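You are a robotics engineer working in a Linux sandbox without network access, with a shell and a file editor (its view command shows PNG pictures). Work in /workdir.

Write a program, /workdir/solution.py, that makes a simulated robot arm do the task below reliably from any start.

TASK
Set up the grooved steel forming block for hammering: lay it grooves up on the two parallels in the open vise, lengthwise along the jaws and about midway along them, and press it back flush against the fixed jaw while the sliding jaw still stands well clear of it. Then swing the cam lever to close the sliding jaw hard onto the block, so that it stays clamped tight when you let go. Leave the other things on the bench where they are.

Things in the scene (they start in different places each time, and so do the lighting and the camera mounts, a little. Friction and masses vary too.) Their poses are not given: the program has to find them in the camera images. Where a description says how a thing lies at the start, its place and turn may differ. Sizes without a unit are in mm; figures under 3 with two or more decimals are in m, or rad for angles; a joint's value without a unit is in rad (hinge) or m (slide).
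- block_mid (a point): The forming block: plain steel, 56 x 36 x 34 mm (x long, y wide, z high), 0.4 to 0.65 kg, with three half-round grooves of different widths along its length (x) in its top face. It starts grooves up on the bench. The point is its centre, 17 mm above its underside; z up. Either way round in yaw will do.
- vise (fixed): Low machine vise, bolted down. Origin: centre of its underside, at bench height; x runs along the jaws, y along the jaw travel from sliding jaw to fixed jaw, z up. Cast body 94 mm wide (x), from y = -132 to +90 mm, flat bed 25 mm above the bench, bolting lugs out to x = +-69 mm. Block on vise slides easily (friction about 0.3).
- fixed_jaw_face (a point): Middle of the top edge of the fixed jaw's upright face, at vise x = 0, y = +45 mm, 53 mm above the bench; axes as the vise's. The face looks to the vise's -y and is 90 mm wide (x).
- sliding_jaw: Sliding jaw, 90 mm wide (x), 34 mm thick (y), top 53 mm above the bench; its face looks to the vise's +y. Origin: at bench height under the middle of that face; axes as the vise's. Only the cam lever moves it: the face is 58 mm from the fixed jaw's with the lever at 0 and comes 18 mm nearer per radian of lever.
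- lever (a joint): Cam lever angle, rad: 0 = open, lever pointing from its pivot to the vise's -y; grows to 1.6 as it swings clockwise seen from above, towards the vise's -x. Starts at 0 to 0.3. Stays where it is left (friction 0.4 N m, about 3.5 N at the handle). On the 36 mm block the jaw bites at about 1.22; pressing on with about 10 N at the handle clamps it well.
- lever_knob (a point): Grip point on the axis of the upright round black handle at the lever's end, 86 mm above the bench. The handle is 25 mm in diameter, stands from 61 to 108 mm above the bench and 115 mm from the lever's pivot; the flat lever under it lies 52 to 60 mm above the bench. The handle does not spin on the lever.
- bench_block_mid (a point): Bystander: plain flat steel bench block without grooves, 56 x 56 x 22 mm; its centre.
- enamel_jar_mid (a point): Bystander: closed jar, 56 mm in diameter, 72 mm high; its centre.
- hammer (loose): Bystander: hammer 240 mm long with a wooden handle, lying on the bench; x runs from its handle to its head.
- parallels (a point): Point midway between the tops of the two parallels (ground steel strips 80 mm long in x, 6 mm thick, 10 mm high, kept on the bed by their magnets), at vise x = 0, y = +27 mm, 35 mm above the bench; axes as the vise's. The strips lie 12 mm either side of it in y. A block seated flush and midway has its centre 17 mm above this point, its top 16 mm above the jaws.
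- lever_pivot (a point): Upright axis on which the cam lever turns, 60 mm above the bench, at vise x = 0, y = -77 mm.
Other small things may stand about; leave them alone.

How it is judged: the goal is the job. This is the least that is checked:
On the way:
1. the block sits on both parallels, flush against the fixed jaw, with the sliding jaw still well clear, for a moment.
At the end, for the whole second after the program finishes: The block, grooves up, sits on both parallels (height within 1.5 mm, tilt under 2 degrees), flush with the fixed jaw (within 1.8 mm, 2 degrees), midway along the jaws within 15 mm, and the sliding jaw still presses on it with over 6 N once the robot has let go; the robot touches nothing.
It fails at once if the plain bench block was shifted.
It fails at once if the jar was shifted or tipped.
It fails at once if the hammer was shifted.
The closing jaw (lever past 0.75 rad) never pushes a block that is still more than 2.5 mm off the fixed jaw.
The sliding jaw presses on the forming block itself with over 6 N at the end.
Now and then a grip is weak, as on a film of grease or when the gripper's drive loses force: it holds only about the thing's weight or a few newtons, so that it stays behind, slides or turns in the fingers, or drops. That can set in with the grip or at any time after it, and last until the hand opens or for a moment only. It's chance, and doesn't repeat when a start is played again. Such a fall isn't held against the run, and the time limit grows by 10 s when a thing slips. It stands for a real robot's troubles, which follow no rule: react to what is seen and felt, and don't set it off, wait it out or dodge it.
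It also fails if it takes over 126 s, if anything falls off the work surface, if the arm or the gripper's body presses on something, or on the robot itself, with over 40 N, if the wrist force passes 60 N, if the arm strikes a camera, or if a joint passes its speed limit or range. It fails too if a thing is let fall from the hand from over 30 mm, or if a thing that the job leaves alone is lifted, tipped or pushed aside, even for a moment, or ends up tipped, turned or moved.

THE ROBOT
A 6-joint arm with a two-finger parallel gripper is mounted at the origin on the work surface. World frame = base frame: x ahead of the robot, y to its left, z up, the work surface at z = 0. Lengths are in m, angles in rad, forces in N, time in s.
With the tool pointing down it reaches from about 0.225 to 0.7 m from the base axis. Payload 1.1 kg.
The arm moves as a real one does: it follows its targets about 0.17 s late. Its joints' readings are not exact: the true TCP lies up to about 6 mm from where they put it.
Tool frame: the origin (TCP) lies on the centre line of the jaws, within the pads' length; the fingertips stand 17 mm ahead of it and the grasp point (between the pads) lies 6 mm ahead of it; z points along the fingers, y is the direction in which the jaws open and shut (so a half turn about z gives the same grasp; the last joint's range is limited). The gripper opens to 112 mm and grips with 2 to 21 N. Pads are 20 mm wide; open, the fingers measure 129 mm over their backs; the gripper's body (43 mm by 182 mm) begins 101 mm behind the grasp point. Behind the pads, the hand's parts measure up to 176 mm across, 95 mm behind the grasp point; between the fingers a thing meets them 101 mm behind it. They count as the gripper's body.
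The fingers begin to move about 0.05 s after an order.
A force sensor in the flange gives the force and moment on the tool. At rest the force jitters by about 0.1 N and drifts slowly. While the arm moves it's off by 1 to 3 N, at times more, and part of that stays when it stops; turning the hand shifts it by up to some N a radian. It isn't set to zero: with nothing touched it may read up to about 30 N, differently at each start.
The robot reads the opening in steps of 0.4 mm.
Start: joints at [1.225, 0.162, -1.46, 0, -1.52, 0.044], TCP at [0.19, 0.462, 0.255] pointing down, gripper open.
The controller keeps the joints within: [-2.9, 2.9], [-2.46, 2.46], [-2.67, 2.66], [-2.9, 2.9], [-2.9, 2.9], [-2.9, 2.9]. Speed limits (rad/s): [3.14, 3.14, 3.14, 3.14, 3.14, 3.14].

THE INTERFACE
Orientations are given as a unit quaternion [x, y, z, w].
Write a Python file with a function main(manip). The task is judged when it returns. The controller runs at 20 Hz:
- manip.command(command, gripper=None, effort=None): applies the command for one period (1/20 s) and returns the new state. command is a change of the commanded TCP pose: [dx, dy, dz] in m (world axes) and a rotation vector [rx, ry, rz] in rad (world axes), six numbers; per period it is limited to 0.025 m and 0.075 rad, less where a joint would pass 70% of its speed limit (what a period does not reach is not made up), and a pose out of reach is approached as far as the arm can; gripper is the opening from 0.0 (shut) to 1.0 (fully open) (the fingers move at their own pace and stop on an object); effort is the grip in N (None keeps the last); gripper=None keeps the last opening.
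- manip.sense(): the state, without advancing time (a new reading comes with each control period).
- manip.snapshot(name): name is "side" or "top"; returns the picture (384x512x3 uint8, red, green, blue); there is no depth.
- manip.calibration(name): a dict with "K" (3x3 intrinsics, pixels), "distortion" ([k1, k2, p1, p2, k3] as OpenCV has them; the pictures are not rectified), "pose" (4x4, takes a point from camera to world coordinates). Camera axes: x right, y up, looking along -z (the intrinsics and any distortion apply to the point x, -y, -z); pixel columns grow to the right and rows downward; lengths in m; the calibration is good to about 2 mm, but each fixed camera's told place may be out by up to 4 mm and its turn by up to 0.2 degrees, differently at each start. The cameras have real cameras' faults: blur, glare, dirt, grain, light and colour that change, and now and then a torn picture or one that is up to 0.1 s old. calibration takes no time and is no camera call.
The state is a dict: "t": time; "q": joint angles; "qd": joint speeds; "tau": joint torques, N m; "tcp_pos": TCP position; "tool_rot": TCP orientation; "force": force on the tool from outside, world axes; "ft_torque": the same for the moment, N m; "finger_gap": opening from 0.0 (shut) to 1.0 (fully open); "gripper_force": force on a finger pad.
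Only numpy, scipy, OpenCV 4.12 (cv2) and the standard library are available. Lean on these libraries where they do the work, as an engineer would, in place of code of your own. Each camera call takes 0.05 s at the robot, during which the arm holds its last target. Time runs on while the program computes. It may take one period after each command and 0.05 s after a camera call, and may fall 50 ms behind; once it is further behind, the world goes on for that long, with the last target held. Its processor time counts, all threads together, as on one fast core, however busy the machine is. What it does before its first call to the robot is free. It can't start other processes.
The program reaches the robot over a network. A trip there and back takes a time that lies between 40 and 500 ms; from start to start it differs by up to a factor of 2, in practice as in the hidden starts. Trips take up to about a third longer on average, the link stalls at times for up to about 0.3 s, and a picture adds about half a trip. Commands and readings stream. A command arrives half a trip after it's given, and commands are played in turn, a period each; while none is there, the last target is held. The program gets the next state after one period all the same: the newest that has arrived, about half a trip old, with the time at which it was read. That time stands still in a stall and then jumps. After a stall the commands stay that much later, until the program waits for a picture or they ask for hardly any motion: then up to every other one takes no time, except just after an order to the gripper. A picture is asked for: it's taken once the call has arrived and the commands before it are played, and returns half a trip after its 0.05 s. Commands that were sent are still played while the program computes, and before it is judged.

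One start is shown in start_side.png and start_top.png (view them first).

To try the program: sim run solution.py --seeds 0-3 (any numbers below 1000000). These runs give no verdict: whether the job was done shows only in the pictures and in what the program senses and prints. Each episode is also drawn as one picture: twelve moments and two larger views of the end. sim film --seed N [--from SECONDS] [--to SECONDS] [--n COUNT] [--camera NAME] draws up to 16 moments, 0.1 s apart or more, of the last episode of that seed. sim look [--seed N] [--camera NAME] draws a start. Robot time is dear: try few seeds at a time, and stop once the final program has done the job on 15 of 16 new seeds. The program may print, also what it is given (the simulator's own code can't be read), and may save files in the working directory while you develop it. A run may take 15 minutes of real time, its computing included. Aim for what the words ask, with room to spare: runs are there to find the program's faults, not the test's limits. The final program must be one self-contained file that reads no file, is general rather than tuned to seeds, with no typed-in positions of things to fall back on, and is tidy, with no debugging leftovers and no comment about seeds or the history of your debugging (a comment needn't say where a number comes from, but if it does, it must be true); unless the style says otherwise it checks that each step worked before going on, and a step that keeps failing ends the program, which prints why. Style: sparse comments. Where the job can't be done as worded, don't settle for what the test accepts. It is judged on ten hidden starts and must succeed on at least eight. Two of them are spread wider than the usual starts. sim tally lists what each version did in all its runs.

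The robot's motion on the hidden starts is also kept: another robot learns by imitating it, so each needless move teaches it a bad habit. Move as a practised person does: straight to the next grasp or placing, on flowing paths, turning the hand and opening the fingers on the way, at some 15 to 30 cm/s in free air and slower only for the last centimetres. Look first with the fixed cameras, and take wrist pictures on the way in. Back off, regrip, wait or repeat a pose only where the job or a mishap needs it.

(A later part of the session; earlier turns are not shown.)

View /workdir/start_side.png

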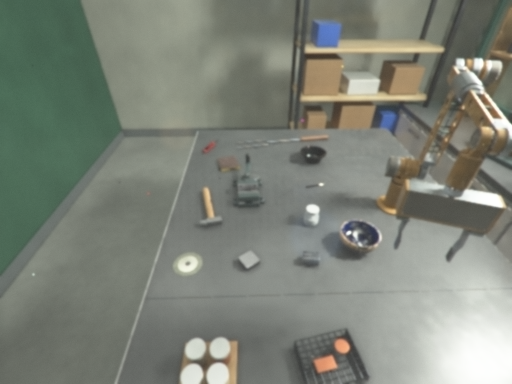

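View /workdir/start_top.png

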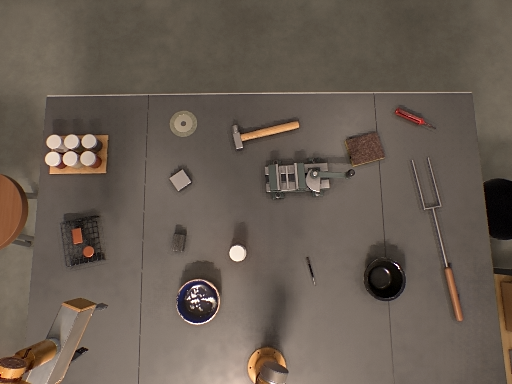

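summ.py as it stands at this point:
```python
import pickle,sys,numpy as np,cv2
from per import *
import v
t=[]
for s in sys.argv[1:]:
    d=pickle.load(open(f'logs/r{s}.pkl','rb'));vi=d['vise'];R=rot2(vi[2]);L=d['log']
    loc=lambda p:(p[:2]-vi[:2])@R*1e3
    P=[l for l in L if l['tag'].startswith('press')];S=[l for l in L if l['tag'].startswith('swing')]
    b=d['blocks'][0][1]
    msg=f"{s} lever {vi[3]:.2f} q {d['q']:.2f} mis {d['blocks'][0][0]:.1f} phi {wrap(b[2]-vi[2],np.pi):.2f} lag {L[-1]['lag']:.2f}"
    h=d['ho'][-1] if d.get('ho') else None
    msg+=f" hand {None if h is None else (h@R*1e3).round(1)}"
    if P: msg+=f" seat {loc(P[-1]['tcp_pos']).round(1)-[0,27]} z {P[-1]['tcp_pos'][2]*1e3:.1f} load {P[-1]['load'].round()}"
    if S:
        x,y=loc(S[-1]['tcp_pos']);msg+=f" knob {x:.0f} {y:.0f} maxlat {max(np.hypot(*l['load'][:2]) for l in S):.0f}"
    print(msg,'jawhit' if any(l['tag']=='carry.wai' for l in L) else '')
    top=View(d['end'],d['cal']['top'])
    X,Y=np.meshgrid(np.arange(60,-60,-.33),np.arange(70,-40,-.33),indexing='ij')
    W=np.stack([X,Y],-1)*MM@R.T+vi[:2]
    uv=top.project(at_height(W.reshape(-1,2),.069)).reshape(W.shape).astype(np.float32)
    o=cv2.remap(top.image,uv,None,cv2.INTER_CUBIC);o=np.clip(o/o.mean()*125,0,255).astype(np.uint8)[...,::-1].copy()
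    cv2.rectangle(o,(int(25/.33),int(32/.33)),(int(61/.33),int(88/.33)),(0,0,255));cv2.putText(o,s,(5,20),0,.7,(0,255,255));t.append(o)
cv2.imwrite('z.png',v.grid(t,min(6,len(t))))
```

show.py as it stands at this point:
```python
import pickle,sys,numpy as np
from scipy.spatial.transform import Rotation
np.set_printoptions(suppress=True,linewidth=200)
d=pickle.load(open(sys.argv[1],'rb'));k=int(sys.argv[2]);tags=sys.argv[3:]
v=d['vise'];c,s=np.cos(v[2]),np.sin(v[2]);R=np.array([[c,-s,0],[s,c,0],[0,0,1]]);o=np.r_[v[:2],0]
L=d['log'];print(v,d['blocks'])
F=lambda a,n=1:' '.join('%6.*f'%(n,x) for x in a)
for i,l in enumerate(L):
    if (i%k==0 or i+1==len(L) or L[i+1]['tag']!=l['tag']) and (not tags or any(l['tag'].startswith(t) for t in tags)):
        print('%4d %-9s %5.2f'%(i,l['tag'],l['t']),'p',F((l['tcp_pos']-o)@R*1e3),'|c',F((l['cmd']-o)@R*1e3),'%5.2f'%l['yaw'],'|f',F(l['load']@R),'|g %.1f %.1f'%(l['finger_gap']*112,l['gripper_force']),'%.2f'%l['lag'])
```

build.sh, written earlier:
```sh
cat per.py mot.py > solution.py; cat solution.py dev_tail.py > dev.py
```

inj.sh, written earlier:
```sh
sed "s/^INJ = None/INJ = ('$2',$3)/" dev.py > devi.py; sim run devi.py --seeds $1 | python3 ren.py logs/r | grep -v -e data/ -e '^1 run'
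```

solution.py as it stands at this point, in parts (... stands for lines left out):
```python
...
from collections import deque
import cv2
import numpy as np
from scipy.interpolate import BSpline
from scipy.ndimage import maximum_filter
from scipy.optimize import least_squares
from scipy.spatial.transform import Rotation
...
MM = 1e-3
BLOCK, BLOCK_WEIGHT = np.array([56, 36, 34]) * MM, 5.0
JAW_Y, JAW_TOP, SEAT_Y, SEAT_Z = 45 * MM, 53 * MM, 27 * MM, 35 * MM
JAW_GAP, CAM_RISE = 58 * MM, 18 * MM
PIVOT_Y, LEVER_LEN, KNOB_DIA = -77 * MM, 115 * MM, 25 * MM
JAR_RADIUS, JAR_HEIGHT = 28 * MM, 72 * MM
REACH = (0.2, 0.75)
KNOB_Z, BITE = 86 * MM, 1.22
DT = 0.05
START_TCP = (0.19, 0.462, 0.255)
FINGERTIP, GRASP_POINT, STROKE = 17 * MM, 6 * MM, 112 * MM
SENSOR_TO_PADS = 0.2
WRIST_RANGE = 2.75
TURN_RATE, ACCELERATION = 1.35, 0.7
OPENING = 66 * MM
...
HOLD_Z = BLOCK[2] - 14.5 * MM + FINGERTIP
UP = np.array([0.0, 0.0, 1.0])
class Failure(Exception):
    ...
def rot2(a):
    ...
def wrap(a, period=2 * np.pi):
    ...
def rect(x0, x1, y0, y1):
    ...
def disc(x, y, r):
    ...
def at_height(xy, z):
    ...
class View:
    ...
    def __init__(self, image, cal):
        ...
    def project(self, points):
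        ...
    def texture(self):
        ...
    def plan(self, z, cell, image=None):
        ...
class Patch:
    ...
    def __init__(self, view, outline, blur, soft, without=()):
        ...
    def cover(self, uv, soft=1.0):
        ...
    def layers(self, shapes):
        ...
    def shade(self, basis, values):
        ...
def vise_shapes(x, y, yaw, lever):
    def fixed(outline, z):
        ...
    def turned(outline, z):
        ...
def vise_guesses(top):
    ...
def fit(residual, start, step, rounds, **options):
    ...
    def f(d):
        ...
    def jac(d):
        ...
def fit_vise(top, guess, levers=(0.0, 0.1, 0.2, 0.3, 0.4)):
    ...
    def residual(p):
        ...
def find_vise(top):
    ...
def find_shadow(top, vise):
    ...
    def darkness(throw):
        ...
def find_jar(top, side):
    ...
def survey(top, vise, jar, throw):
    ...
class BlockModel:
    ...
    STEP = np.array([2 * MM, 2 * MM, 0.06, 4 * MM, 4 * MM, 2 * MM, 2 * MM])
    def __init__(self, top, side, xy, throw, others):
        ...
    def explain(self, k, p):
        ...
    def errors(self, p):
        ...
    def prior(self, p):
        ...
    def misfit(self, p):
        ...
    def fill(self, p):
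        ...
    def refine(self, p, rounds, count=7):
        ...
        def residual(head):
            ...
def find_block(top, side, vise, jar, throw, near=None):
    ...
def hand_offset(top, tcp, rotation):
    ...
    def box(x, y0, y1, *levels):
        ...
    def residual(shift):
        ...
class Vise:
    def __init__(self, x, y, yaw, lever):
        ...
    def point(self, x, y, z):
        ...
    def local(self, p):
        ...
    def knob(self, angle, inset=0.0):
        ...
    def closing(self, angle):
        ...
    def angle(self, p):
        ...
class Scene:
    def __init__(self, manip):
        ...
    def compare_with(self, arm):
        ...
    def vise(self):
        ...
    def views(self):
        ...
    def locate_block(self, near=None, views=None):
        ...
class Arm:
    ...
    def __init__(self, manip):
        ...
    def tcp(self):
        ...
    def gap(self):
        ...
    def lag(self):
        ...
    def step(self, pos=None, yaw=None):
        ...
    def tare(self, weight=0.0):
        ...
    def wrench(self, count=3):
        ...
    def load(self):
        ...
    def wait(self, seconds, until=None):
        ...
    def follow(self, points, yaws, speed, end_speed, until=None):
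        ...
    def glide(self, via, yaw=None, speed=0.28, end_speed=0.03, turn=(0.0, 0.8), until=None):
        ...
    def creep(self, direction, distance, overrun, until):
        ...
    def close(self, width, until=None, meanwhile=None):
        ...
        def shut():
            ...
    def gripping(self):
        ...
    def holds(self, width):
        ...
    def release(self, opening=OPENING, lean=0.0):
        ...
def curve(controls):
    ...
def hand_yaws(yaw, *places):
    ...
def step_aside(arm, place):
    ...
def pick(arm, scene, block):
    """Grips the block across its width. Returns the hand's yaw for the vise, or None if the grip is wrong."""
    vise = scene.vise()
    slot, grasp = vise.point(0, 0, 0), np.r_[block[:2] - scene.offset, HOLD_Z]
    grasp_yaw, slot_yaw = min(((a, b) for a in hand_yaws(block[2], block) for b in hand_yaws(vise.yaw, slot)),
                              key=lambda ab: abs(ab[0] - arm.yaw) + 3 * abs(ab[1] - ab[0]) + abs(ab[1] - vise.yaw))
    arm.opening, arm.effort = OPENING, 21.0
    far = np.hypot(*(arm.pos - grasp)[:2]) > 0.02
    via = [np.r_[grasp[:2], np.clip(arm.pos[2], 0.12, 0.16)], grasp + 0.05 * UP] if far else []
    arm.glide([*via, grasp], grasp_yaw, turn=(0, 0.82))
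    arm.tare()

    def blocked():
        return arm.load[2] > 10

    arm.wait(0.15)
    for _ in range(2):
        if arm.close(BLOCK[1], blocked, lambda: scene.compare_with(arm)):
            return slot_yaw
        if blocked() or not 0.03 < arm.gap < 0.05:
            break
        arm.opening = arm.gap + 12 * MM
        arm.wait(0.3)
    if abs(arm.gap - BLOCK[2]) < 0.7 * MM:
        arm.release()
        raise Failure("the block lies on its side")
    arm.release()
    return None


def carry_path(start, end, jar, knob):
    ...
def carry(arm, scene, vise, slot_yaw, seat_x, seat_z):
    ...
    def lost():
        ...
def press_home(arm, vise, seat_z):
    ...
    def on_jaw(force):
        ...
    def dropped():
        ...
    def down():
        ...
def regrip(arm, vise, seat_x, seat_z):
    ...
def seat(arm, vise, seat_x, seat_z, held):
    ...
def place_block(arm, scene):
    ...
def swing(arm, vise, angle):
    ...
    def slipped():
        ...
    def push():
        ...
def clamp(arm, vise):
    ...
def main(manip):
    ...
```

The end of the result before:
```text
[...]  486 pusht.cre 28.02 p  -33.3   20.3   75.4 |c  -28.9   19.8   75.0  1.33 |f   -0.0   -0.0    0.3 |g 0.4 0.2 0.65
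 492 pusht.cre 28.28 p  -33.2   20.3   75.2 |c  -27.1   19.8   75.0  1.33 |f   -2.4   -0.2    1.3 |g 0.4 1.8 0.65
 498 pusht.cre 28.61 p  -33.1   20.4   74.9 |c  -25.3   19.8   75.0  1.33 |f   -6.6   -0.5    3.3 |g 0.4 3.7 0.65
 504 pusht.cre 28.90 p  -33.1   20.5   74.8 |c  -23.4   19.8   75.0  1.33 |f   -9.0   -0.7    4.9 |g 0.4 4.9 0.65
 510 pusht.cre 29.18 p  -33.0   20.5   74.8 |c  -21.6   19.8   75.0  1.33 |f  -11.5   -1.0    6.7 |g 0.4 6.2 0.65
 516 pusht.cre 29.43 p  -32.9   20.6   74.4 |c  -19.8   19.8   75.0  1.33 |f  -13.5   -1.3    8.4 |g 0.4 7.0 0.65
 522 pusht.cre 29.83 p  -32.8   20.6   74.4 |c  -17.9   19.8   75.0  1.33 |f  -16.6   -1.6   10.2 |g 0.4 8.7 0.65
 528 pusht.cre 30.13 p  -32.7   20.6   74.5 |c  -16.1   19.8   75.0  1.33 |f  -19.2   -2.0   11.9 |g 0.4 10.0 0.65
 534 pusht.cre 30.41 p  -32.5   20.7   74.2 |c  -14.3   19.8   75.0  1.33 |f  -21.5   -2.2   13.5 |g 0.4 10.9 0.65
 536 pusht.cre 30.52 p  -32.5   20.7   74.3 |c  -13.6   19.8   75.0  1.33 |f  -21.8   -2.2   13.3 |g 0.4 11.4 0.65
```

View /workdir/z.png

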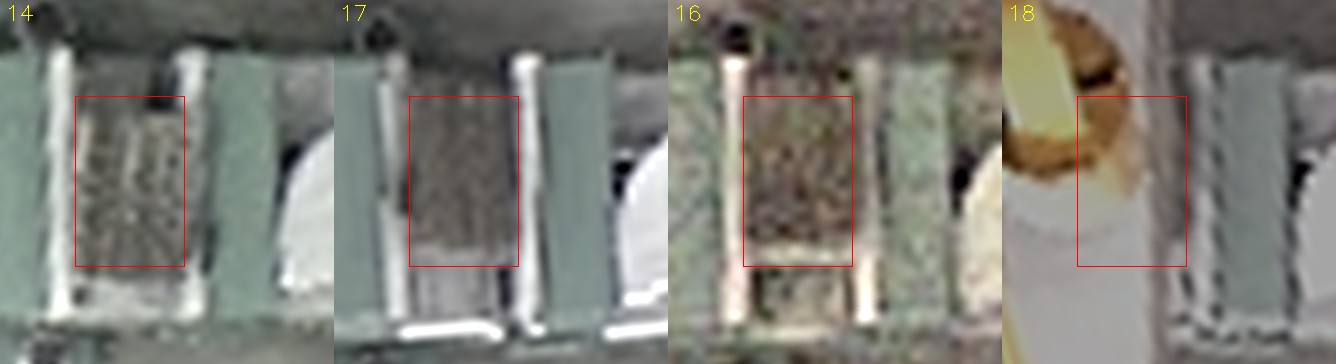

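```bash
cd /workdir; sh inj.sh 19 carry.gli 14; sh inj.sh 20 carry.gli 27; sh inj.sh 22 carry.gli 40; python3 summ.py 19 20 22; for s in 19 20 22; do python3 show.py logs/r$s.pkl 50 carry.gli | head -4; done
```

View /workdir/z.png

```text
seed 19: ran (35.86 s, 1.49 s of it while the program computed)
  peaks (forces smoothed over 0.04 s; joint_speed as a share of its limit): {'wrist_N': 18.68, 'joint_speed': 0.52}
  printed:
    the block slipped out of the fingers
    the block is seated and clamped
seed 19 drawn, picture: /workdir/pics/film_48_19.png
seed 20: ran (36.07 s, 1.53 s of it while the program computed)
  peaks (forces smoothed over 0.04 s; joint_speed as a share of its limit): {'wrist_N': 22.68, 'joint_speed': 0.55}
  printed:
    the block slipped out of the fingers
    the block is seated and clamped
seed 20 drawn, picture: /workdir/pics/film_49_20.png
seed 22: ran (48.5 s, 2.3 s of it while the program computed)
  peaks (forces smoothed over 0.04 s; joint_speed as a share of its limit): {'wrist_N': 42.2, 'joint_speed': 0.5}
  printed:
    the block slipped out of the fingers
    the grip on the block is wrong; looking again
    the grip on the block is wrong; looking again
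    the block is seated and clamped
seed 22 drawn, picture: /workdir/pics/film_50_22.png
19 lever 0.01 q 0.72 mis -4.9 phi -0.31 lag 0.95 hand [-0.8  9.5] seat [ 3.7 -8. ] z 72.3 load [ -6. -10.   5.] knob -109 -123 maxlat 11 
20 lever 0.14 q 0.71 mis -5.7 phi 1.50 lag 0.80 hand [-0.6 -0.2] seat [0.  0.4] z 72.5 load [ -1. -11.   5.] knob -110 -114 maxlat 11 
22 lever 0.12 q 0.79 mis -4.6 phi 0.83 lag 0.55 hand [ 1.1 -1.9] seat [ 0.8 -1.4] z 72.4 load [-0. -8.  5.] knob -109 -116 maxlat 10 
[ 0.61238313  0.03504597 -0.24566417  0.00663561] [(np.float64(-4.867233224611656), array([ 0.44717002,  0.40602711,  2.59019814,  0.0228227 ,  0.00591403,  0.0027759 , -0.00177725])), (np.float64(-4.475324958245122), array([ 0.46607415,  0.37372709,  2.5328774 ,  0.02347759,  0.00510417,  0.00326127, -0.00248849]))]
  81 carry.gli  8.39 p -227.4  293.9  103.8 |c -108.2  142.2  111.5 -0.34 |f   -0.4    0.3   -3.3 |g 29.9 0.0 0.80
 200 carry.gli 18.82 p  -74.9  101.7  114.7 |c    1.0   11.6   97.4 -0.25 |f    0.1   -0.1   -4.9 |g 36.2 20.5 0.80
 204 carry.gli 19.00 p  -47.6   68.5  114.2 |c    1.1   11.5   93.2 -0.25 |f    0.1   -0.1   -4.9 |g 36.2 20.5 0.80
[ 0.48288267 -0.07232409  0.00117416  0.14080551] [(np.float64(-5.652797971232614), array([0.41958238, 0.33088101, 1.50186143, 0.02844844, 0.00460171, 0.00300484, 0.00131396])), (np.float64(-3.865349719230271), array([0.48698919, 0.13675323, 3.08991532, 0.0297392 , 0.00089369, 0.00269227, 0.00323931]))]
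  50 carry.gli  8.10 p  -63.7  404.3   37.1 |c  -62.8  403.3   38.6  1.50 |f   -1.6   -0.9    0.6 |g 35.8 21.0 0.70
  88 carry.gli 10.03 p  -13.6  209.2  116.8 |c    0.2   45.9  108.7  0.00 |f    0.4   -0.7   -5.2 |g 28.3 0.0 0.65
 194 carry.gli 20.51 p    2.5   62.0  111.0 |c   -0.2   21.2   93.4  0.00 |f    0.2    0.0   -6.1 |g 35.8 21.0 0.70
[ 0.64349754 -0.06045162  0.06371809  0.11987025] [(np.float64(-4.625238621128883), array([ 0.45211785,  0.40411827,  0.89682436,  0.01908963,  0.02825566, -0.00252095,  0.00105346])), (np.float64(-4.057453238299329), array([0.61899053, 0.05522483, 0.33292156, 0.02091964, 0.02336136, 0.0009538 , 0.00298433])), (np.float64(-4.071281009110957), array([0.61938875, 0.05513338, 0.28932777, 0.02276081, 0.02324076, 0.0004195 , 0.0019269 ])), (np.float64(-4.111922317117575), array([ 0.62197391,  0.06033362,  0.26938469,  0.02166268,  0.02405015, -0.00013642,  0.00552335]))]
  50 carry.gli  6.92 p -160.4  476.5   37.6 |c -161.4  475.8   38.6  0.90 |f    0.5   -0.5    0.7 |g 35.8 20.9 0.75
 100 carry.gli  9.38 p  -34.8  127.9  118.3 |c    3.6   19.8  103.1  0.06 |f    0.2   -0.1   -1.7 |g 19.3 0.0 0.60
 400 carry.gli 34.70 p  -23.7  129.0   47.6 |c   -7.1   75.4  111.5  0.12 |f    0.4    0.0   -5.2 |g 35.8 21.0 0.55
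```

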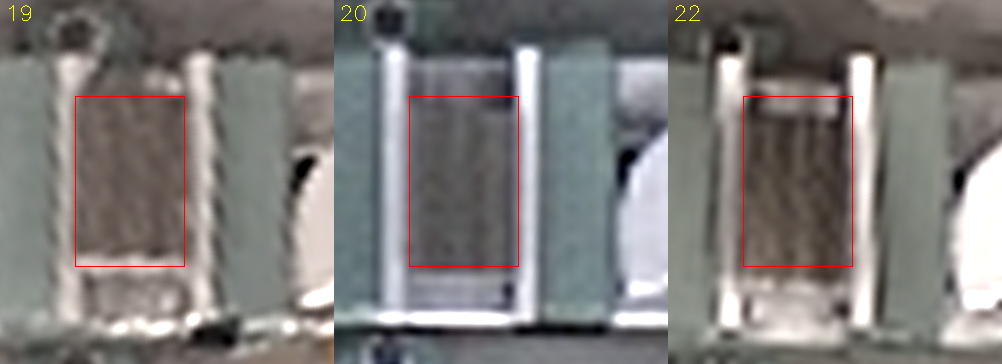

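```bash
cd /workdir; python3 - <<'E'
s=open('mot.py').read()
def rep(a,b):
    global s
    assert s.count(a)==1,(a,s.count(a))
    s=s.replace(a,b)
rep('''    arm.opening, arm.effort = OPENING, 21.0
''','''    # Close beside the vise, the finger on that side comes down right next to the block.
    for across in rot2(grasp_yaw)[:, 1] * [[1], [-1]]:
        x, y = vise.local(grasp[:2] + 0.045 * across)
        if abs(x) < 0.075 and -0.14 < y < 0.1:
            grasp[:2] -= ((OPENING - BLOCK[1]) / 2 - 4 * MM) * across
    arm.opening, arm.effort = OPENING, 21.0
''')
open('mot.py','w').write(s)
E
sh build.sh; sh inj.sh 22 carry.gli 40; cat solution.py; python3 -m pyflakes solution.py; awk 'length>120' solution.py
```

```text
seed 22: ran (30.87 s, 1.58 s of it while the program computed)
  peaks (forces smoothed over 0.04 s; joint_speed as a share of its limit): {'wrist_N': 20.47, 'joint_speed': 0.51}
  printed:
    the block slipped out of the fingers
    the block is seated and clamped
seed 22 drawn, picture: /workdir/pics/film_51_22.png
"""Seat the grooved forming block in the vise and clamp it with the cam lever."""
from collections import deque

import cv2
import numpy as np
from scipy.interpolate import BSpline
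from scipy.ndimage import maximum_filter
from scipy.optimize import least_squares
from scipy.spatial.transform import Rotation

cv2.setNumThreads(1)

MM = 1e-3
BLOCK, BLOCK_WEIGHT = np.array([56, 36, 34]) * MM, 5.0
JAW_Y, JAW_TOP, SEAT_Y, SEAT_Z = 45 * MM, 53 * MM, 27 * MM, 35 * MM
JAW_GAP, CAM_RISE = 58 * MM, 18 * MM
PIVOT_Y, LEVER_LEN, KNOB_DIA = -77 * MM, 115 * MM, 25 * MM
JAR_RADIUS, JAR_HEIGHT = 28 * MM, 72 * MM
REACH = (0.2, 0.75)
KNOB_Z, BITE = 86 * MM, 1.22

DT = 0.05
START_TCP = (0.19, 0.462, 0.255)
FINGERTIP, GRASP_POINT, STROKE = 17 * MM, 6 * MM, 112 * MM
SENSOR_TO_PADS = 0.2
WRIST_RANGE = 2.75
TURN_RATE, ACCELERATION = 1.35, 0.7
OPENING = 66 * MM
# The block is held by its top edge, so that the fingers stay above the jaws.
HOLD_Z = BLOCK[2] - 14.5 * MM + FINGERTIP
UP = np.array([0.0, 0.0, 1.0])


class Failure(Exception):
    pass


def rot2(a):
    c, s = np.cos(a), np.sin(a)
    return np.array([[c, -s], [s, c]])


def wrap(a, period=2 * np.pi):
    return (a + period / 2) % period - period / 2


def rect(x0, x1, y0, y1):
    return np.array([[x0, y0], [x1, y0], [x1, y1], [x0, y1]], float)


def disc(x, y, r):
    a = np.arange(10) * np.pi / 5
    return np.c_[x + r * np.cos(a), y + r * np.sin(a)]


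def at_height(xy, z):
    return np.c_[xy, np.broadcast_to(z, len(xy))]


class View:
    """A picture with its calibration."""

    def __init__(self, image, cal):
        self.image = np.asarray(image, np.float32)
        self.K, self.dist = np.asarray(cal["K"], float), np.asarray(cal["distortion"], float)
        pose = np.asarray(cal["pose"], float)
        self.eye, self.R = pose[:3, 3], pose[:3, :3] * [1, -1, -1]

    def project(self, points):
        p = (points - self.eye) @ self.R
        return cv2.projectPoints(p, np.zeros(3), np.zeros(3), self.K, self.dist)[0][:, 0]

    def texture(self):
        grey = np.log(self.image.mean(2) + 10)
        return np.sqrt(cv2.GaussianBlur(np.abs(grey - cv2.medianBlur(grey, 3)), (0, 0), 0.8))

    def plan(self, z, cell, image=None):
        """The picture redrawn on the plane at height z: column = x, row = y. Also returns pixel 0's place."""
        corner = np.array([0.0, -REACH[1]])
        plane = self.R.T @ np.c_[[cell, 0, 0], [0, cell, 0], np.r_[corner, z] - self.eye]
        size = (int(0.85 / cell), int(2 * REACH[1] / cell))
        maps = cv2.initUndistortRectifyMap(self.K, self.dist, np.linalg.inv(plane), np.eye(3), size, cv2.CV_32FC1)
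        return cv2.remap(self.image if image is None else image, *maps, cv2.INTER_LINEAR, borderMode=cv2.BORDER_REPLICATE), corner


class Patch:
    """Part of a picture, to be explained as a sum of flat-shaded convex shapes."""

    def __init__(self, view, outline, blur, soft, without=()):
        self.view, self.soft = view, soft
        mask = np.zeros(view.image.shape[:2], np.uint8)
        for corners in [outline, *without]:
            hull = cv2.convexHull(view.project(corners).round().astype(np.int32))
            cv2.fillConvexPoly(mask, hull, int(corners is outline))
        v, u = np.nonzero(mask)
        self.pixels = np.array([u, v, np.ones_like(u)], np.float32)
        self.values = np.log(cv2.GaussianBlur(view.image, (0, 0), blur)[v, u] + 10)
        du, dv = (u - u.mean()) / u.std(), (v - v.mean()) / v.std()
        self.ramp = np.array([du, dv, du * dv, du * du, dv * dv], np.float32)

    def cover(self, uv, soft=1.0):
        hull = cv2.convexHull(uv.astype(np.float32))[:, 0]
        edge = np.concatenate([hull[1:], hull[:1]]) - hull
        n = edge[:, ::-1] * np.float32([-1, 1]) / (np.hypot(edge[:, :1], edge[:, 1:]) + 1e-9)
        lines = np.column_stack([n, -(n * hull).sum(1)])
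        return 0.5 + 0.5 * np.tanh((lines @ self.pixels).min(0) / (self.soft * soft))

    def layers(self, shapes):
        """Visible share of each pixel per material, for (material, corners) listed front to back."""
        uv = self.view.project(np.concatenate([c for _, c in shapes]))
        share, free, i = {}, 1.0, 0
        for name, corners in shapes:
            seen = free * self.cover(uv[i:i + len(corners)])
            share[name] = share.get(name, 0) + seen
            free, i = free - seen, i + len(corners)
        return share, free

    def shade(self, basis, values):
        A = np.vstack([basis, self.ramp, self.pixels[2]]).astype(float)
        tones = np.linalg.solve(A @ A.T + 0.02 * np.eye(len(A)), A @ (values - values.mean(0)))
        return values - values.mean(0) - A.T @ tones, tones


def vise_shapes(x, y, yaw, lever):
    def fixed(outline, z):
        return at_height(outline * MM @ rot2(yaw).T + [x, y], z * MM)

    def turned(outline, z):
        return fixed(outline @ rot2(-lever).T + [0, PIVOT_Y / MM], z)

    face = (JAW_Y - JAW_GAP + CAM_RISE * lever) / MM
    a = np.linspace(-0.4, 1.6, 7)
    cam = np.array([rot2(b) @ [-18, 30 + 18 * b] for b in a] + list(disc(0, 0, 22)))
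    knob = disc(0, -LEVER_LEN / MM, 12.7)
    return [
        ("knob", np.vstack([turned(knob, 61), turned(knob, 106)])),
        ("pin", turned(disc(0, 0, 7), 66)),
        ("lever", turned(disc(0, 0, 16), 60)),
        ("lever", turned(rect(-10, 10, -120, 0), 60)),
        ("cam", turned(cam, 50)),
        ("plate", fixed(rect(-45, 45, 45, 53), 53)),
        ("plate", fixed(rect(-45, 45, face - 8, face), 53)),
        ("jaw", fixed(rect(-45, 45, 53, 78), 53)),
        ("jaw", fixed(rect(-45, 45, face - 34, face - 8), 53)),
        ("parallel", fixed(rect(-40, 40, 12, 18), 35)),
        ("parallel", fixed(rect(-40, 40, 36, 42), 35)),
        ("boss", fixed(rect(-29, 29, -101, -60), 32)),
        ("slot", fixed(rect(-14, 14, -132, 90), 25)),
        ("bed", fixed(rect(-47, 47, -132, 90), 25)),
        ("lug", fixed(rect(-69, 69, 31, 69), 12)),
        ("lug", fixed(rect(-69, 69, -107, -69), 12)),
    ]


def vise_guesses(top):
    """Matches of the vise's light, dark and green pattern, the best first."""
    cell, size = 4 * MM, 300
    looks = {"knob": (0, 0), "pin": (1, 0), "lever": (0.4, 0.2), "cam": (1, 0), "plate": (1, 0), "jaw": (0.4, 0.3),
             "parallel": (0.9, 0), "boss": (0.2, 0.1), "slot": (0, 0), "bed": (0.75, 0), "lug": (0.2, 0.1)}
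    pattern = np.full((240, 112, 2), (0.3, 0), np.float32)
    for name, corners in vise_shapes(56 * MM, 140 * MM, 0, 0.15)[::-1]:
        cv2.fillConvexPoly(pattern, cv2.convexHull((corners[:, :2] / MM).round().astype(np.int32)), looks[name])
    pattern = cv2.GaussianBlur(cv2.resize(pattern, (28, 60), interpolation=cv2.INTER_AREA), (0, 0), 1.0)
    origin = np.array([56, 140]) / 4 - 0.5

    plan, corner = top.plan(0.04, cell)
    plan = cv2.GaussianBlur(np.log(plan + 10), (0, 0), 1.0)
    plan = np.dstack([plan.mean(2), 2 * (plan[..., 1] - plan[..., 0])])
    matches = []
    for yaw in np.arange(0, 2 * np.pi, np.pi / 30):
        M = np.c_[rot2(yaw), ([0.4, 0] - corner) / cell - rot2(yaw) @ [size / 2, size / 2]]
        turned = cv2.warpAffine(plan, M, (size, size), flags=cv2.INTER_LINEAR | cv2.WARP_INVERSE_MAP)
        _, score, _, spot = cv2.minMaxLoc(cv2.matchTemplate(turned, pattern, cv2.TM_CCOEFF_NORMED))
        matches.append((score, *(corner + cell * M @ np.r_[origin + spot, 1]), wrap(yaw)))
    return [np.array(m[1:]) for m in sorted(matches, reverse=True) if REACH[0] < np.hypot(*m[1:3]) < REACH[1]]


def fit(residual, start, step, rounds, **options):
    """Robust least squares with a given finite-difference step per parameter."""
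    start, step = np.asarray(start, float), np.asarray(step, float)
    memo = {}

    def f(d):
        if d.tobytes() not in memo:
            memo.clear()
            memo[d.tobytes()] = residual(start + d * step)
        return memo[d.tobytes()]

    def jac(d):
        r = f(d)
        return np.column_stack([(residual(start + (d + 0.25 * e) * step) - r) / 0.25 for e in np.eye(len(d))])

    out = least_squares(f, np.zeros(len(start)), jac, max_nfev=rounds, x_scale=5.0, ftol=1e-3, **options)
    return start + out.x * step, out.cost


def fit_vise(top, guess, levers=(0.0, 0.1, 0.2, 0.3, 0.4)):
    """Returns (x, y, yaw, lever) and the share of the picture's variance that the model explains."""
    outline = np.vstack([vise_shapes(*guess, a)[0][1] for a in levers] +
                        [at_height(rect(-0.075, 0.075, -0.14, 0.1) @ rot2(guess[2]).T + guess[:2], 0.02)])
    outline = np.vstack([outline + [*d, 0] for d in disc(0, 0, 0.01)])
    patch = Patch(top, outline, 0.7, 1.0)

    def residual(p):
        basis = list(patch.layers(vise_shapes(*p))[0].values())
        r = patch.shade(basis, patch.values)[0]
        grey = r.mean(1)
        return np.r_[grey, 2 * (r[:, 1] - r[:, 0])]

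    start = min((np.r_[guess, a] for a in levers), key=lambda p: np.square(residual(p)).sum())
    spread = patch.values.mean(1).std()
    pose, _ = fit(residual, start, [MM, MM, 0.01, 0.015], 15, loss="soft_l1", f_scale=0.5 * spread)
    return pose, 1 - np.square(residual(pose)[:len(patch.values)]).mean() / spread ** 2


def find_vise(top):
    fits = []
    for guess in vise_guesses(top)[:12]:
        fits.append(fit_vise(top, guess))
        if len(fits) > 1 and max(quality for _, quality in fits) > 0.55:
            break
    return max(fits, key=lambda f: f[1], default=(None, 0))


def find_shadow(top, vise):
    """How far the block's shadow is thrown, judged from the shadow of the vise."""
    shapes = vise_shapes(*vise)
    outline = at_height(rect(-0.14, 0.14, -0.27, 0.15) @ rot2(vise[2]).T + vise[:2], 0)
    patch = Patch(top, outline, 1.0, 1.5, [corners for _, corners in shapes])
    grey = patch.values.mean(1)
    grey = np.minimum(grey, np.median(grey) + 0.15)
    casters = [np.vstack([c, c * [1, 1, 0.85 * (name in ("knob", "lever"))]]) for name, c in shapes
               if name in ("knob", "lever", "jaw", "bed")]

    def darkness(throw):
        shadow = 1 - patch.layers([("", at_height(c[:, :2] + c[:, 2:] * throw / BLOCK[2], 0)) for c in casters])[1]
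        r, tones = patch.shade(shadow, grey)
        return r @ r if tones[0] < 0 else np.inf

    return min((rot2(a) @ [r, 0] for r in (0.02, 0.032) for a in np.arange(18) * np.pi / 9), key=darkness)


def find_jar(top, side):
    """The white lid is the bright disc that lies at the same place in both views at the jar's height."""
    cell = 4 * MM
    scores = []
    for view in (top, side):
        plan, corner = view.plan(JAR_HEIGHT, cell)
        white = np.log(plan.min(2) + 10)
        lid = cv2.erode(cv2.GaussianBlur(white, (0, 0), 1.0), cv2.getStructuringElement(cv2.MORPH_ELLIPSE, (7, 7)))
        scores.append(np.maximum(lid - cv2.GaussianBlur(white, (0, 0), 10), 0))
    rows, cols = np.indices(white.shape)
    xy = corner + cell * np.dstack([cols, rows])
    radius = np.linalg.norm(xy, axis=2)
    score = (scores[0] + 0.03) * scores[1] * (radius > REACH[0]) * (radius < REACH[1] - 0.1)
    return xy.reshape(-1, 2)[np.argmax(cv2.GaussianBlur(score, (0, 0), 1.5))]


def survey(top, vise, jar, throw):
    """Places where the block may be, the most likely first, and outlines of things that are not the block."""
    cell = 3 * MM
    plan, corner = top.plan(0.03, cell)
    bench = cv2.medianBlur(plan.astype(np.uint8), 45).astype(np.float32)
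    ratio = cv2.GaussianBlur(np.log((plan + 10) / (bench + 10)), (0, 0), 1.0)

    brush = cv2.getStructuringElement(cv2.MORPH_ELLIPSE, (15, 15))
    bright = cv2.morphologyEx((ratio.mean(2) > 0.07).astype(np.uint8), cv2.MORPH_OPEN, brush)
    bright = cv2.dilate(bright, cv2.getStructuringElement(cv2.MORPH_ELLIPSE, (9, 9)))
    others = [corner + cell * cv2.convexHull(c)[:, 0]
              for c in cv2.findContours(bright, cv2.RETR_EXTERNAL, cv2.CHAIN_APPROX_SIMPLE)[0]
              if cv2.contourArea(c) * cell ** 2 < 0.1 ** 2]
    others.append(cv2.convexHull(np.float32([*disc(*jar, JAR_RADIUS + 0.012),
                                             *disc(*(jar + 1.7 * throw), JAR_RADIUS)]))[:, 0])
    others.append(rect(-0.075, 0.075, -0.21, 0.1) @ rot2(vise[2]).T + vise[:2])

    change = np.minimum(np.abs(ratio.mean(2)), 0.2) + np.minimum(top.plan(0.03, cell, top.texture())[0], 0.35)
    score = cv2.GaussianBlur(change, (0, 0), 4.5) - cv2.GaussianBlur(change, (0, 0), 14)
    tone = cv2.GaussianBlur(ratio, (0, 0), 4)
    steel = (np.ptp(tone, axis=2) < 0.12) & (tone.mean(2) > -0.8)
    rows, cols = np.nonzero((score == maximum_filter(score, 15)) & (score > 0.04) & steel)
    places = (corner + cell * np.c_[cols, rows])[np.argsort(-score[rows, cols])]
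    places = [xy for xy in places if REACH[0] < np.hypot(*xy) < REACH[1]
              and all(cv2.pointPolygonTest(o.astype(np.float32), xy, False) < 0 for o in others)]
    return places, [np.vstack([at_height(o, 0), at_height(o, 0.03)]) for o in others]


class BlockModel:
    """The block and its shadow in both views.

    Parameters: x, y, yaw, the shadow's throw (2) and the side view's offset from the top view (2)."""

    STEP = np.array([2 * MM, 2 * MM, 0.06, 4 * MM, 4 * MM, 2 * MM, 2 * MM])

    def __init__(self, top, side, xy, throw, others):
        self.throw = throw
        outline = np.vstack([at_height(disc(*xy, 0.064), 0), at_height(disc(*xy, 0.054), BLOCK[2])])
        self.patches = [Patch(top, outline, 0.7, 1.1, others), Patch(side, outline, 0.6, 1.7, others)]
        self.greys = [np.minimum(g, np.median(g) + 0.4) for g in (p.values.mean(1) for p in self.patches)]
        u, v, _ = self.patches[0].pixels.astype(int)
        self.texture = top.texture()[v, u]
        self.spreads = [np.linalg.norm(p.shade(p.ramp[:0], g)[0]) for p, g in zip(self.patches, self.greys)]
        self.spreads.append(np.linalg.norm(self.texture - self.texture.mean()))

    def explain(self, k, p):
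        patch = self.patches[k]
        R, centre = rot2(p[2]), p[:2] + k * p[5:7]
        foot = rect(-1, 1, -1, 1) * BLOCK[:2] / 2 @ R.T + centre
        halo = rect(-1, 1, -1, 1) * (BLOCK[:2] / 2 + 0.009) @ R.T + centre
        uv = patch.view.project(np.vstack([at_height(foot, BLOCK[2]), at_height(foot, 0),
                                           at_height(foot + p[3:5], 0), at_height(halo, 0)]))
        top, solid = patch.cover(uv[:4]), patch.cover(uv[:8])
        affine = cv2.getAffineTransform(uv[[0, 1, 3]].astype(np.float32), np.float32([[0, 0], [1, 0], [0, 1]]))
        along, across = np.clip(affine.astype(np.float32) @ patch.pixels, 0, 1)
        stripes = top * np.cos(np.pi * np.arange(2 if k else 9, dtype=np.float32)[:, None] * across)
        near = np.argmin(np.hypot(*(foot - patch.view.eye[:2]).T))
< truncated lines 322-535 >
...""
        ds = np.maximum(np.linalg.norm(np.diff(points, axis=0), axis=1), 1e-7)
        way = np.cumsum(ds)
        heading = np.diff(points, axis=0) / ds[:, None]
        bend = np.linalg.norm(np.gradient(heading, axis=0), axis=1) / ds
        v = np.minimum.reduce([np.full(len(ds), speed), 0.03 + 7 * way, end_speed + 4 * (way[-1] - way),
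                               TURN_RATE * ds / (np.abs(np.diff(yaws)) + 1e-9), np.sqrt(ACCELERATION / (bend + 1e-9))])
        for order in (range(len(v)), range(len(v))[::-1]):
            for i, j in zip(order, order[1:]):
                v[j] = min(v[j], np.sqrt(v[i] ** 2 + 2 * ACCELERATION * ds[j]))
        times = np.r_[0, np.cumsum(ds / v)]
        for t in np.linspace(0, times[-1], int(np.ceil(times[-1] / DT)) + 1)[1:]:
            *pos, yaw = (np.interp(t, times, column) for column in (*points.T, yaws))
            self.step(np.array(pos), yaw)
            if until and until():
                return True
        return False

    def glide(self, via, yaw=None, speed=0.28, end_speed=0.03, turn=(0.0, 0.8), until=None):
        """A smooth curve drawn towards the points `via`, turning to yaw over the stretch `turn` of its length."""
        points = curve([self.pos, *via])
        way = np.r_[0, np.cumsum(np.linalg.norm(np.diff(points, axis=0), axis=1))] + 1e-9
        share = np.clip((way / way[-1] - turn[0]) / (turn[1] - turn[0]), 0, 1)
        share = 0.5 * share + 0.5 * share ** 2 * (3 - 2 * share)
        return self.follow(points, self.yaw + share * (0 if yaw is None else yaw - self.yaw), speed, end_speed, until)

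    def creep(self, direction, distance, overrun, until):
        """Feels its way, so slowly that the command is `overrun` past a touch when the touch is read."""
        count = int(np.ceil(distance / (min(overrun / self.lag, 0.025) * DT)))
        for _ in range(count):
            self.step(self.pos + direction * distance / count)
            if until():
                return True
        return False

    def close(self, width, until=None, meanwhile=None):
        """True if the fingers have closed on a thing of that width."""
        self.opening, gaps = 0.0, []
        self.wait(0.3)
        if meanwhile:
            meanwhile()

        def shut():
            gaps.append(self.gap)
            steady = len(gaps) > 2 and np.ptp(gaps[-3:]) < 0.5 * MM
            return steady and (self.gripping() or self.gap < 5 * MM)

        self.wait(self.lag + 0.5, lambda: shut() or bool(until and until()))
        return self.holds(width) and self.gripping()

    def gripping(self):
        return self.state["gripper_force"] > 0.9 * self.effort

    def holds(self, width):
        return abs(self.gap - width) < 1.3 * MM

    def release(self, opening=OPENING, lean=0.0):
        """Eases off what the arm is pressing with, all but `lean`, so that it does not spring; then opens."""
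        self.glide([self.tcp + lean], speed=0.08)
        self.opening = opening
        self.wait(0.2)


def curve(controls):
    degree = min(3, len(controls) - 1)
    knots = np.r_[[0] * degree, np.linspace(0, 1, len(controls) - degree + 1), [1] * degree]
    return BSpline(knots, np.array(controls), degree)(np.linspace(0, 1, 250))


def hand_yaws(yaw, *places):
    """The half turns of yaw that the last joint can take at all the places."""
    options = wrap(yaw, np.pi) + np.pi * np.arange(-1, 2)
    return [a for a in options if all(abs(np.arctan2(p[1], p[0]) - a) < WRIST_RANGE for p in places)]


def step_aside(arm, place):
    """Takes the arm out of both cameras' sight of a place."""
    bearing = np.arctan2(place[1], place[0]) - 0.5
    aside = np.r_[rot2(bearing) @ [np.clip(np.hypot(*place), 0.45, 0.6), 0], 0.16]
    if np.arctan2(arm.pos[1], arm.pos[0]) < bearing:
        aside[:2] = arm.pos[:2]
    arm.glide([np.r_[arm.pos[:2], 0.16], aside], np.clip(arm.yaw, bearing - 2, bearing + 2))
    arm.wait(0.25)


def pick(arm, scene, block):
    """Grips the block across its width. Returns the hand's yaw for the vise, or None if the grip is wrong."""
    vise = scene.vise()
    slot, grasp = vise.point(0, 0, 0), np.r_[block[:2] - scene.offset, HOLD_Z]
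    grasp_yaw, slot_yaw = min(((a, b) for a in hand_yaws(block[2], block) for b in hand_yaws(vise.yaw, slot)),
                              key=lambda ab: abs(ab[0] - arm.yaw) + 3 * abs(ab[1] - ab[0]) + abs(ab[1] - vise.yaw))
    # Close beside the vise, the finger on that side comes down right next to the block.
    for across in rot2(grasp_yaw)[:, 1] * [[1], [-1]]:
        x, y = vise.local(grasp[:2] + 0.045 * across)
        if abs(x) < 0.075 and -0.14 < y < 0.1:
            grasp[:2] -= ((OPENING - BLOCK[1]) / 2 - 4 * MM) * across
    arm.opening, arm.effort = OPENING, 21.0
    far = np.hypot(*(arm.pos - grasp)[:2]) > 0.02
    via = [np.r_[grasp[:2], np.clip(arm.pos[2], 0.12, 0.16)], grasp + 0.05 * UP] if far else []
    arm.glide([*via, grasp], grasp_yaw, turn=(0, 0.82))
    arm.tare()

    def blocked():
        return arm.load[2] > 10

    arm.wait(0.15)
    for _ in range(2):
        if arm.close(BLOCK[1], blocked, lambda: scene.compare_with(arm)):
            return slot_yaw
        if blocked() or not 0.03 < arm.gap < 0.05:
            break
        arm.opening = arm.gap + 12 * MM
        arm.wait(0.3)
    if abs(arm.gap - BLOCK[2]) < 0.7 * MM:
        arm.release()
        raise Failure("the block lies on its side")
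    arm.release()
    return None


def carry_path(start, end, jar, knob):
    """Low over the bench and the jaws, and round the jar rather than over it where there is room."""
    middle = (start + end)[:2] / 2
    outward = rot2(np.pi / 2) @ (end - start)[:2]
    outward *= np.copysign(1, outward @ middle) / np.linalg.norm(outward)
    height = HOLD_Z + JAW_TOP + 22 * MM
    for bow in (*np.arange(0, 0.17, 0.02), None):
        if bow is None:
            bow, height = 0, HOLD_Z + JAR_HEIGHT + 25 * MM
        via = [start + 0.03 * UP, np.r_[start[:2], height], np.r_[middle + bow * outward, height],
               np.r_[end[:2], height], np.r_[end[:2], (height + end[2]) / 2], end]
        points = curve([start, *via])[:, :2]
        if np.hypot(*points.T).max() < REACH[1] - 0.03 and all(
                np.hypot(*(points - thing[:2]).T).min() > 0.078 for thing in (jar, knob)):
            break
    return via


def carry(arm, scene, vise, slot_yaw, seat_x, seat_z):
    """Lowers the block between the jaws to just above the parallels. Returns where it was lost, if it was."""
    # Over both parallels if the vise's place is well known, otherwise midway between the jaws.
    entry = SEAT_Y - 6 * MM if scene.compared else JAW_Y - (JAW_GAP - CAM_RISE * vise.lever) / 2
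    above = vise.point(seat_x, entry, seat_z + JAW_TOP - SEAT_Z + 3 * MM)
    held_at = [arm.tcp]

    def lost():
        if arm.gap > BLOCK[1] - 2 * MM:
            held_at.append(arm.tcp)
        return arm.gap < BLOCK[1] - 6 * MM

    path = carry_path(arm.pos, above, scene.jar, vise.knob(vise.lever))
    if arm.glide(path, slot_yaw, 0.25, 0.015, (0.12, 0.85), lost):
        return held_at[-1]
    arm.tare()
    for _ in range(3):
        touched = arm.creep(-UP, arm.pos[2] - seat_z - 3 * MM, 9 * MM, lambda: lost() or arm.load[2] > 4)
        if lost():
            return held_at[-1]
        if not touched or arm.tcp[2] < seat_z + 15 * MM:
            return None
        # It stands on a jaw: the moment about the block tells which.
        arm.wait(0.3)
        force, moment = arm.wrench(5)
        side = np.sign(np.cross(vise.ey, UP) @ moment - (SENSOR_TO_PADS + 0.025) * force @ vise.ey)
        clear = np.r_[arm.pos[:2], arm.tcp[2] + 6 * MM]
        arm.glide([clear, clear - side * 7 * MM * vise.ey], speed=0.05)
        arm.wait(arm.lag)
    raise Failure("the block does not go between the jaws")


def press_home(arm, vise, seat_z):
    """Slides the held block against the fixed jaw and down onto the parallels. True if it is felt to be there."""
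    def on_jaw(force):
        return -arm.load @ vise.ey > force

    def dropped():
        return arm.gap < BLOCK[1] - 6 * MM

    for _ in range(3):
        reach = SEAT_Y + 24 * MM - vise.local(arm.pos)[1]
        arm.creep(vise.ey, reach, 7 * MM, lambda: dropped() or arm.load[2] > 4 or on_jaw(1.5) or arm.gap > 0.04)
        if arm.load[2] < 4:
            break
        # It hangs low in the fingers and drags on a parallel.
        arm.glide([arm.tcp + 3 * MM * UP], speed=0.04)
        arm.wait(arm.lag)
    if dropped() or not on_jaw(1.2):
        return False

    def down():
        return arm.load[2] > (5.5 if arm.tcp[2] < seat_z + 1 * MM else 9)

    arm.creep(-UP, arm.pos[2] - seat_z + 24 * MM, 7 * MM, lambda: dropped() or down())
    if dropped() or not down():
        return False
    if not on_jaw(4):
        arm.creep(vise.ey, 10 * MM, 5 * MM, lambda: on_jaw(4))
    return on_jaw(4) and arm.holds(BLOCK[1]) and abs(arm.tcp[2] - seat_z) < 2.5 * MM


def regrip(arm, vise, seat_x, seat_z):
    """Takes hold of the block again between the jaws. True if it is held squarely."""
    loose = not arm.holds(BLOCK[1])
    arm.opening = 80 * MM
    arm.glide([np.r_[arm.pos[:2], max(arm.pos[2], arm.tcp[2])]], speed=0.08)
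    arm.wait(0.4)
    arm.glide([vise.point(seat_x, SEAT_Y - 9 * MM, seat_z)], speed=0.06)
    arm.wait(arm.lag + 0.3)
    arm.tare()
    y = SEAT_Y
    if loose:
        # It may have tipped off a parallel: one finger pushes it upright against the fixed jaw.
        arm.creep(vise.ey, 55 * MM, 10 * MM, lambda: -arm.load @ vise.ey > 5)
        arm.wait(arm.lag)
        y = vise.local(arm.tcp)[1] - (arm.gap - BLOCK[1]) / 2
    arm.glide([vise.point(seat_x, y - 1 * MM, seat_z)], speed=0.06)
    arm.wait(arm.lag + 0.3)
    arm.tare(BLOCK_WEIGHT)
    if not arm.close(BLOCK[1]):
        return False
    arm.glide([arm.pos + 4 * MM * UP], speed=0.04)
    arm.wait(arm.lag + 0.6, lambda: arm.load[2] < 2)
    return True


def seat(arm, vise, seat_x, seat_z, held):
    """Leaves the block flush on the parallels and corrects the vise's place by the touch."""
    for attempt in range(4):
        if attempt or not held:
            print("the block has moved in the fingers; gripping it again in the vise")
            if not regrip(arm, vise, seat_x, seat_z):
                continue
        if press_home(arm, vise, seat_z):
            error = vise.local(arm.tcp)[1] - SEAT_Y
            if abs(error) < 14 * MM:
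                vise.origin = vise.origin + error * vise.ey[:2]
                arm.release(lean=1 * MM * (vise.ey - UP))
                return
    arm.release()
    arm.glide([arm.pos + 0.05 * UP])
    raise Failure("the block does not seat against the fixed jaw")


def place_block(arm, scene):
    """Returns the vise, placed as the arm has felt it."""
    block = scene.block
    for _ in range(5):
        slot_yaw = pick(arm, scene, block)
        if slot_yaw is None:
            print("the grip on the block is wrong; looking again")
            near = block[:2]
        else:
            vise, gripped_at, grasp_yaw = scene.vise(), arm.tcp, arm.yaw
            along = rot2(grasp_yaw)[:, 0]
            overhang = (block[:2] - scene.offset - gripped_at[:2]) @ along
            seat_x, seat_z = -overhang * np.cos(slot_yaw - vise.yaw), gripped_at[2] + SEAT_Z
            lost_at = carry(arm, scene, vise, slot_yaw, seat_x, seat_z)
            if lost_at is None or np.hypot(*(vise.local(lost_at) - [seat_x, 18 * MM])) < 20 * MM:
                seat(arm, vise, seat_x, seat_z, held=lost_at is None)
                return vise
            print("the block slipped out of the fingers")
            arm.opening = OPENING
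            if lost_at[2] - gripped_at[2] < 25 * MM:
                block = np.r_[gripped_at[:2] + scene.offset + overhang * along, grasp_yaw]
                arm.glide([np.r_[arm.pos[:2], max(arm.pos[2], 0.075)]])
                continue
            near = lost_at[:2]
        step_aside(arm, near)
        block = scene.locate_block(near)
    raise Failure("the block could not be brought to the vise")


def swing(arm, vise, angle):
    """Swings the held handle until the jaw bites. Returns the lever's angle and whether it was pressed home."""
    yaw_open, last = arm.yaw + angle, [angle]

    def slipped():
        if arm.gap > KNOB_DIA - 2 * MM:
            last.append(vise.angle(arm.tcp) - (arm.gap - KNOB_DIA) / 2 / LEVER_LEN)
        return abs(arm.gap - KNOB_DIA) > 6 * MM

    def push():
        return -arm.load @ vise.closing(last[-1])

    if angle < BITE:
        arc = np.linspace(angle, BITE, 120)
        arm.follow(np.array([vise.knob(a) for a in arc]), yaw_open - arc, 0.16, 0.03, lambda: slipped() or push() > 14)
    for _ in range(round(6 / DT)):
        if slipped() or push() > 10 or vise.angle(arm.pos) > BITE + 0.42:
            break
        speed = 10 * MM / arm.lag * np.clip((10 - push()) / 7, 0.25, 1)
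        arm.step(arm.pos + speed * DT * vise.closing(BITE + 0.05))
    home = push() > 10 and not slipped() and abs(last[-1] - BITE - 0.04) < 0.14
    if not home:
        for _ in range(round((arm.lag + 0.2) / DT)):
            arm.step()
            slipped()
    return last[-1], home


def clamp(arm, vise):
    angle = vise.lever
    options = [a for a in hand_yaws(vise.yaw + np.pi / 2 - angle, vise.knob(angle))
               if abs(np.arctan2(*vise.knob(BITE)[1::-1]) - (a + angle - BITE)) < WRIST_RANGE]
    yaw_open = min(options, key=lambda a: abs(a - arm.yaw)) + angle
    # The open fingers come in from the pivot's side, one on either side of the handle.
    via = [arm.pos + 0.025 * UP, np.r_[arm.pos[:2], 0.125], vise.knob(angle, 0.07) + 0.025 * UP]
    for _ in range(4):
        arm.glide([*via, vise.knob(angle)], yaw_open - angle, turn=(0.12, 0.78))
        arm.wait(0.15)
        arm.tare()
        arm.effort, home = 15.0, False
        if arm.close(KNOB_DIA):
            angle, home = swing(arm, vise, angle)
        lost = arm.gap < KNOB_DIA - 6 * MM
        if lost:
            arm.glide([np.r_[arm.pos[:2], 0.14]])
        else:
            arm.release(max(OPENING, arm.gap + 10 * MM), 3 * MM * vise.closing(angle))
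        if home:
            arm.glide([arm.pos + 0.06 * UP])
            return
        print("the lever is not home; gripping it again")
        arm.opening = OPENING
        arm.wait(arm.lag)
        via = [vise.knob(angle) + 0.05 * UP] * 2 if lost else []
    arm.glide([arm.pos + 0.06 * UP])
    raise Failure("the lever does not clamp the block")


def main(manip):
    try:
        scene = Scene(manip)
        arm = Arm(manip)
        clamp(arm, place_block(arm, scene))
        print("the block is seated and clamped")
    except Failure as why:
        print("stopped:", why)
        return cv2.remap(self.image if image is None else image, *maps, cv2.INTER_LINEAR, borderMode=cv2.BORDER_REPLICATE), corner
        odd = (np.abs(self.greys[0] - np.median(self.greys[0])) > 0.08) | (self.texture > np.median(self.texture) + 0.12)
```

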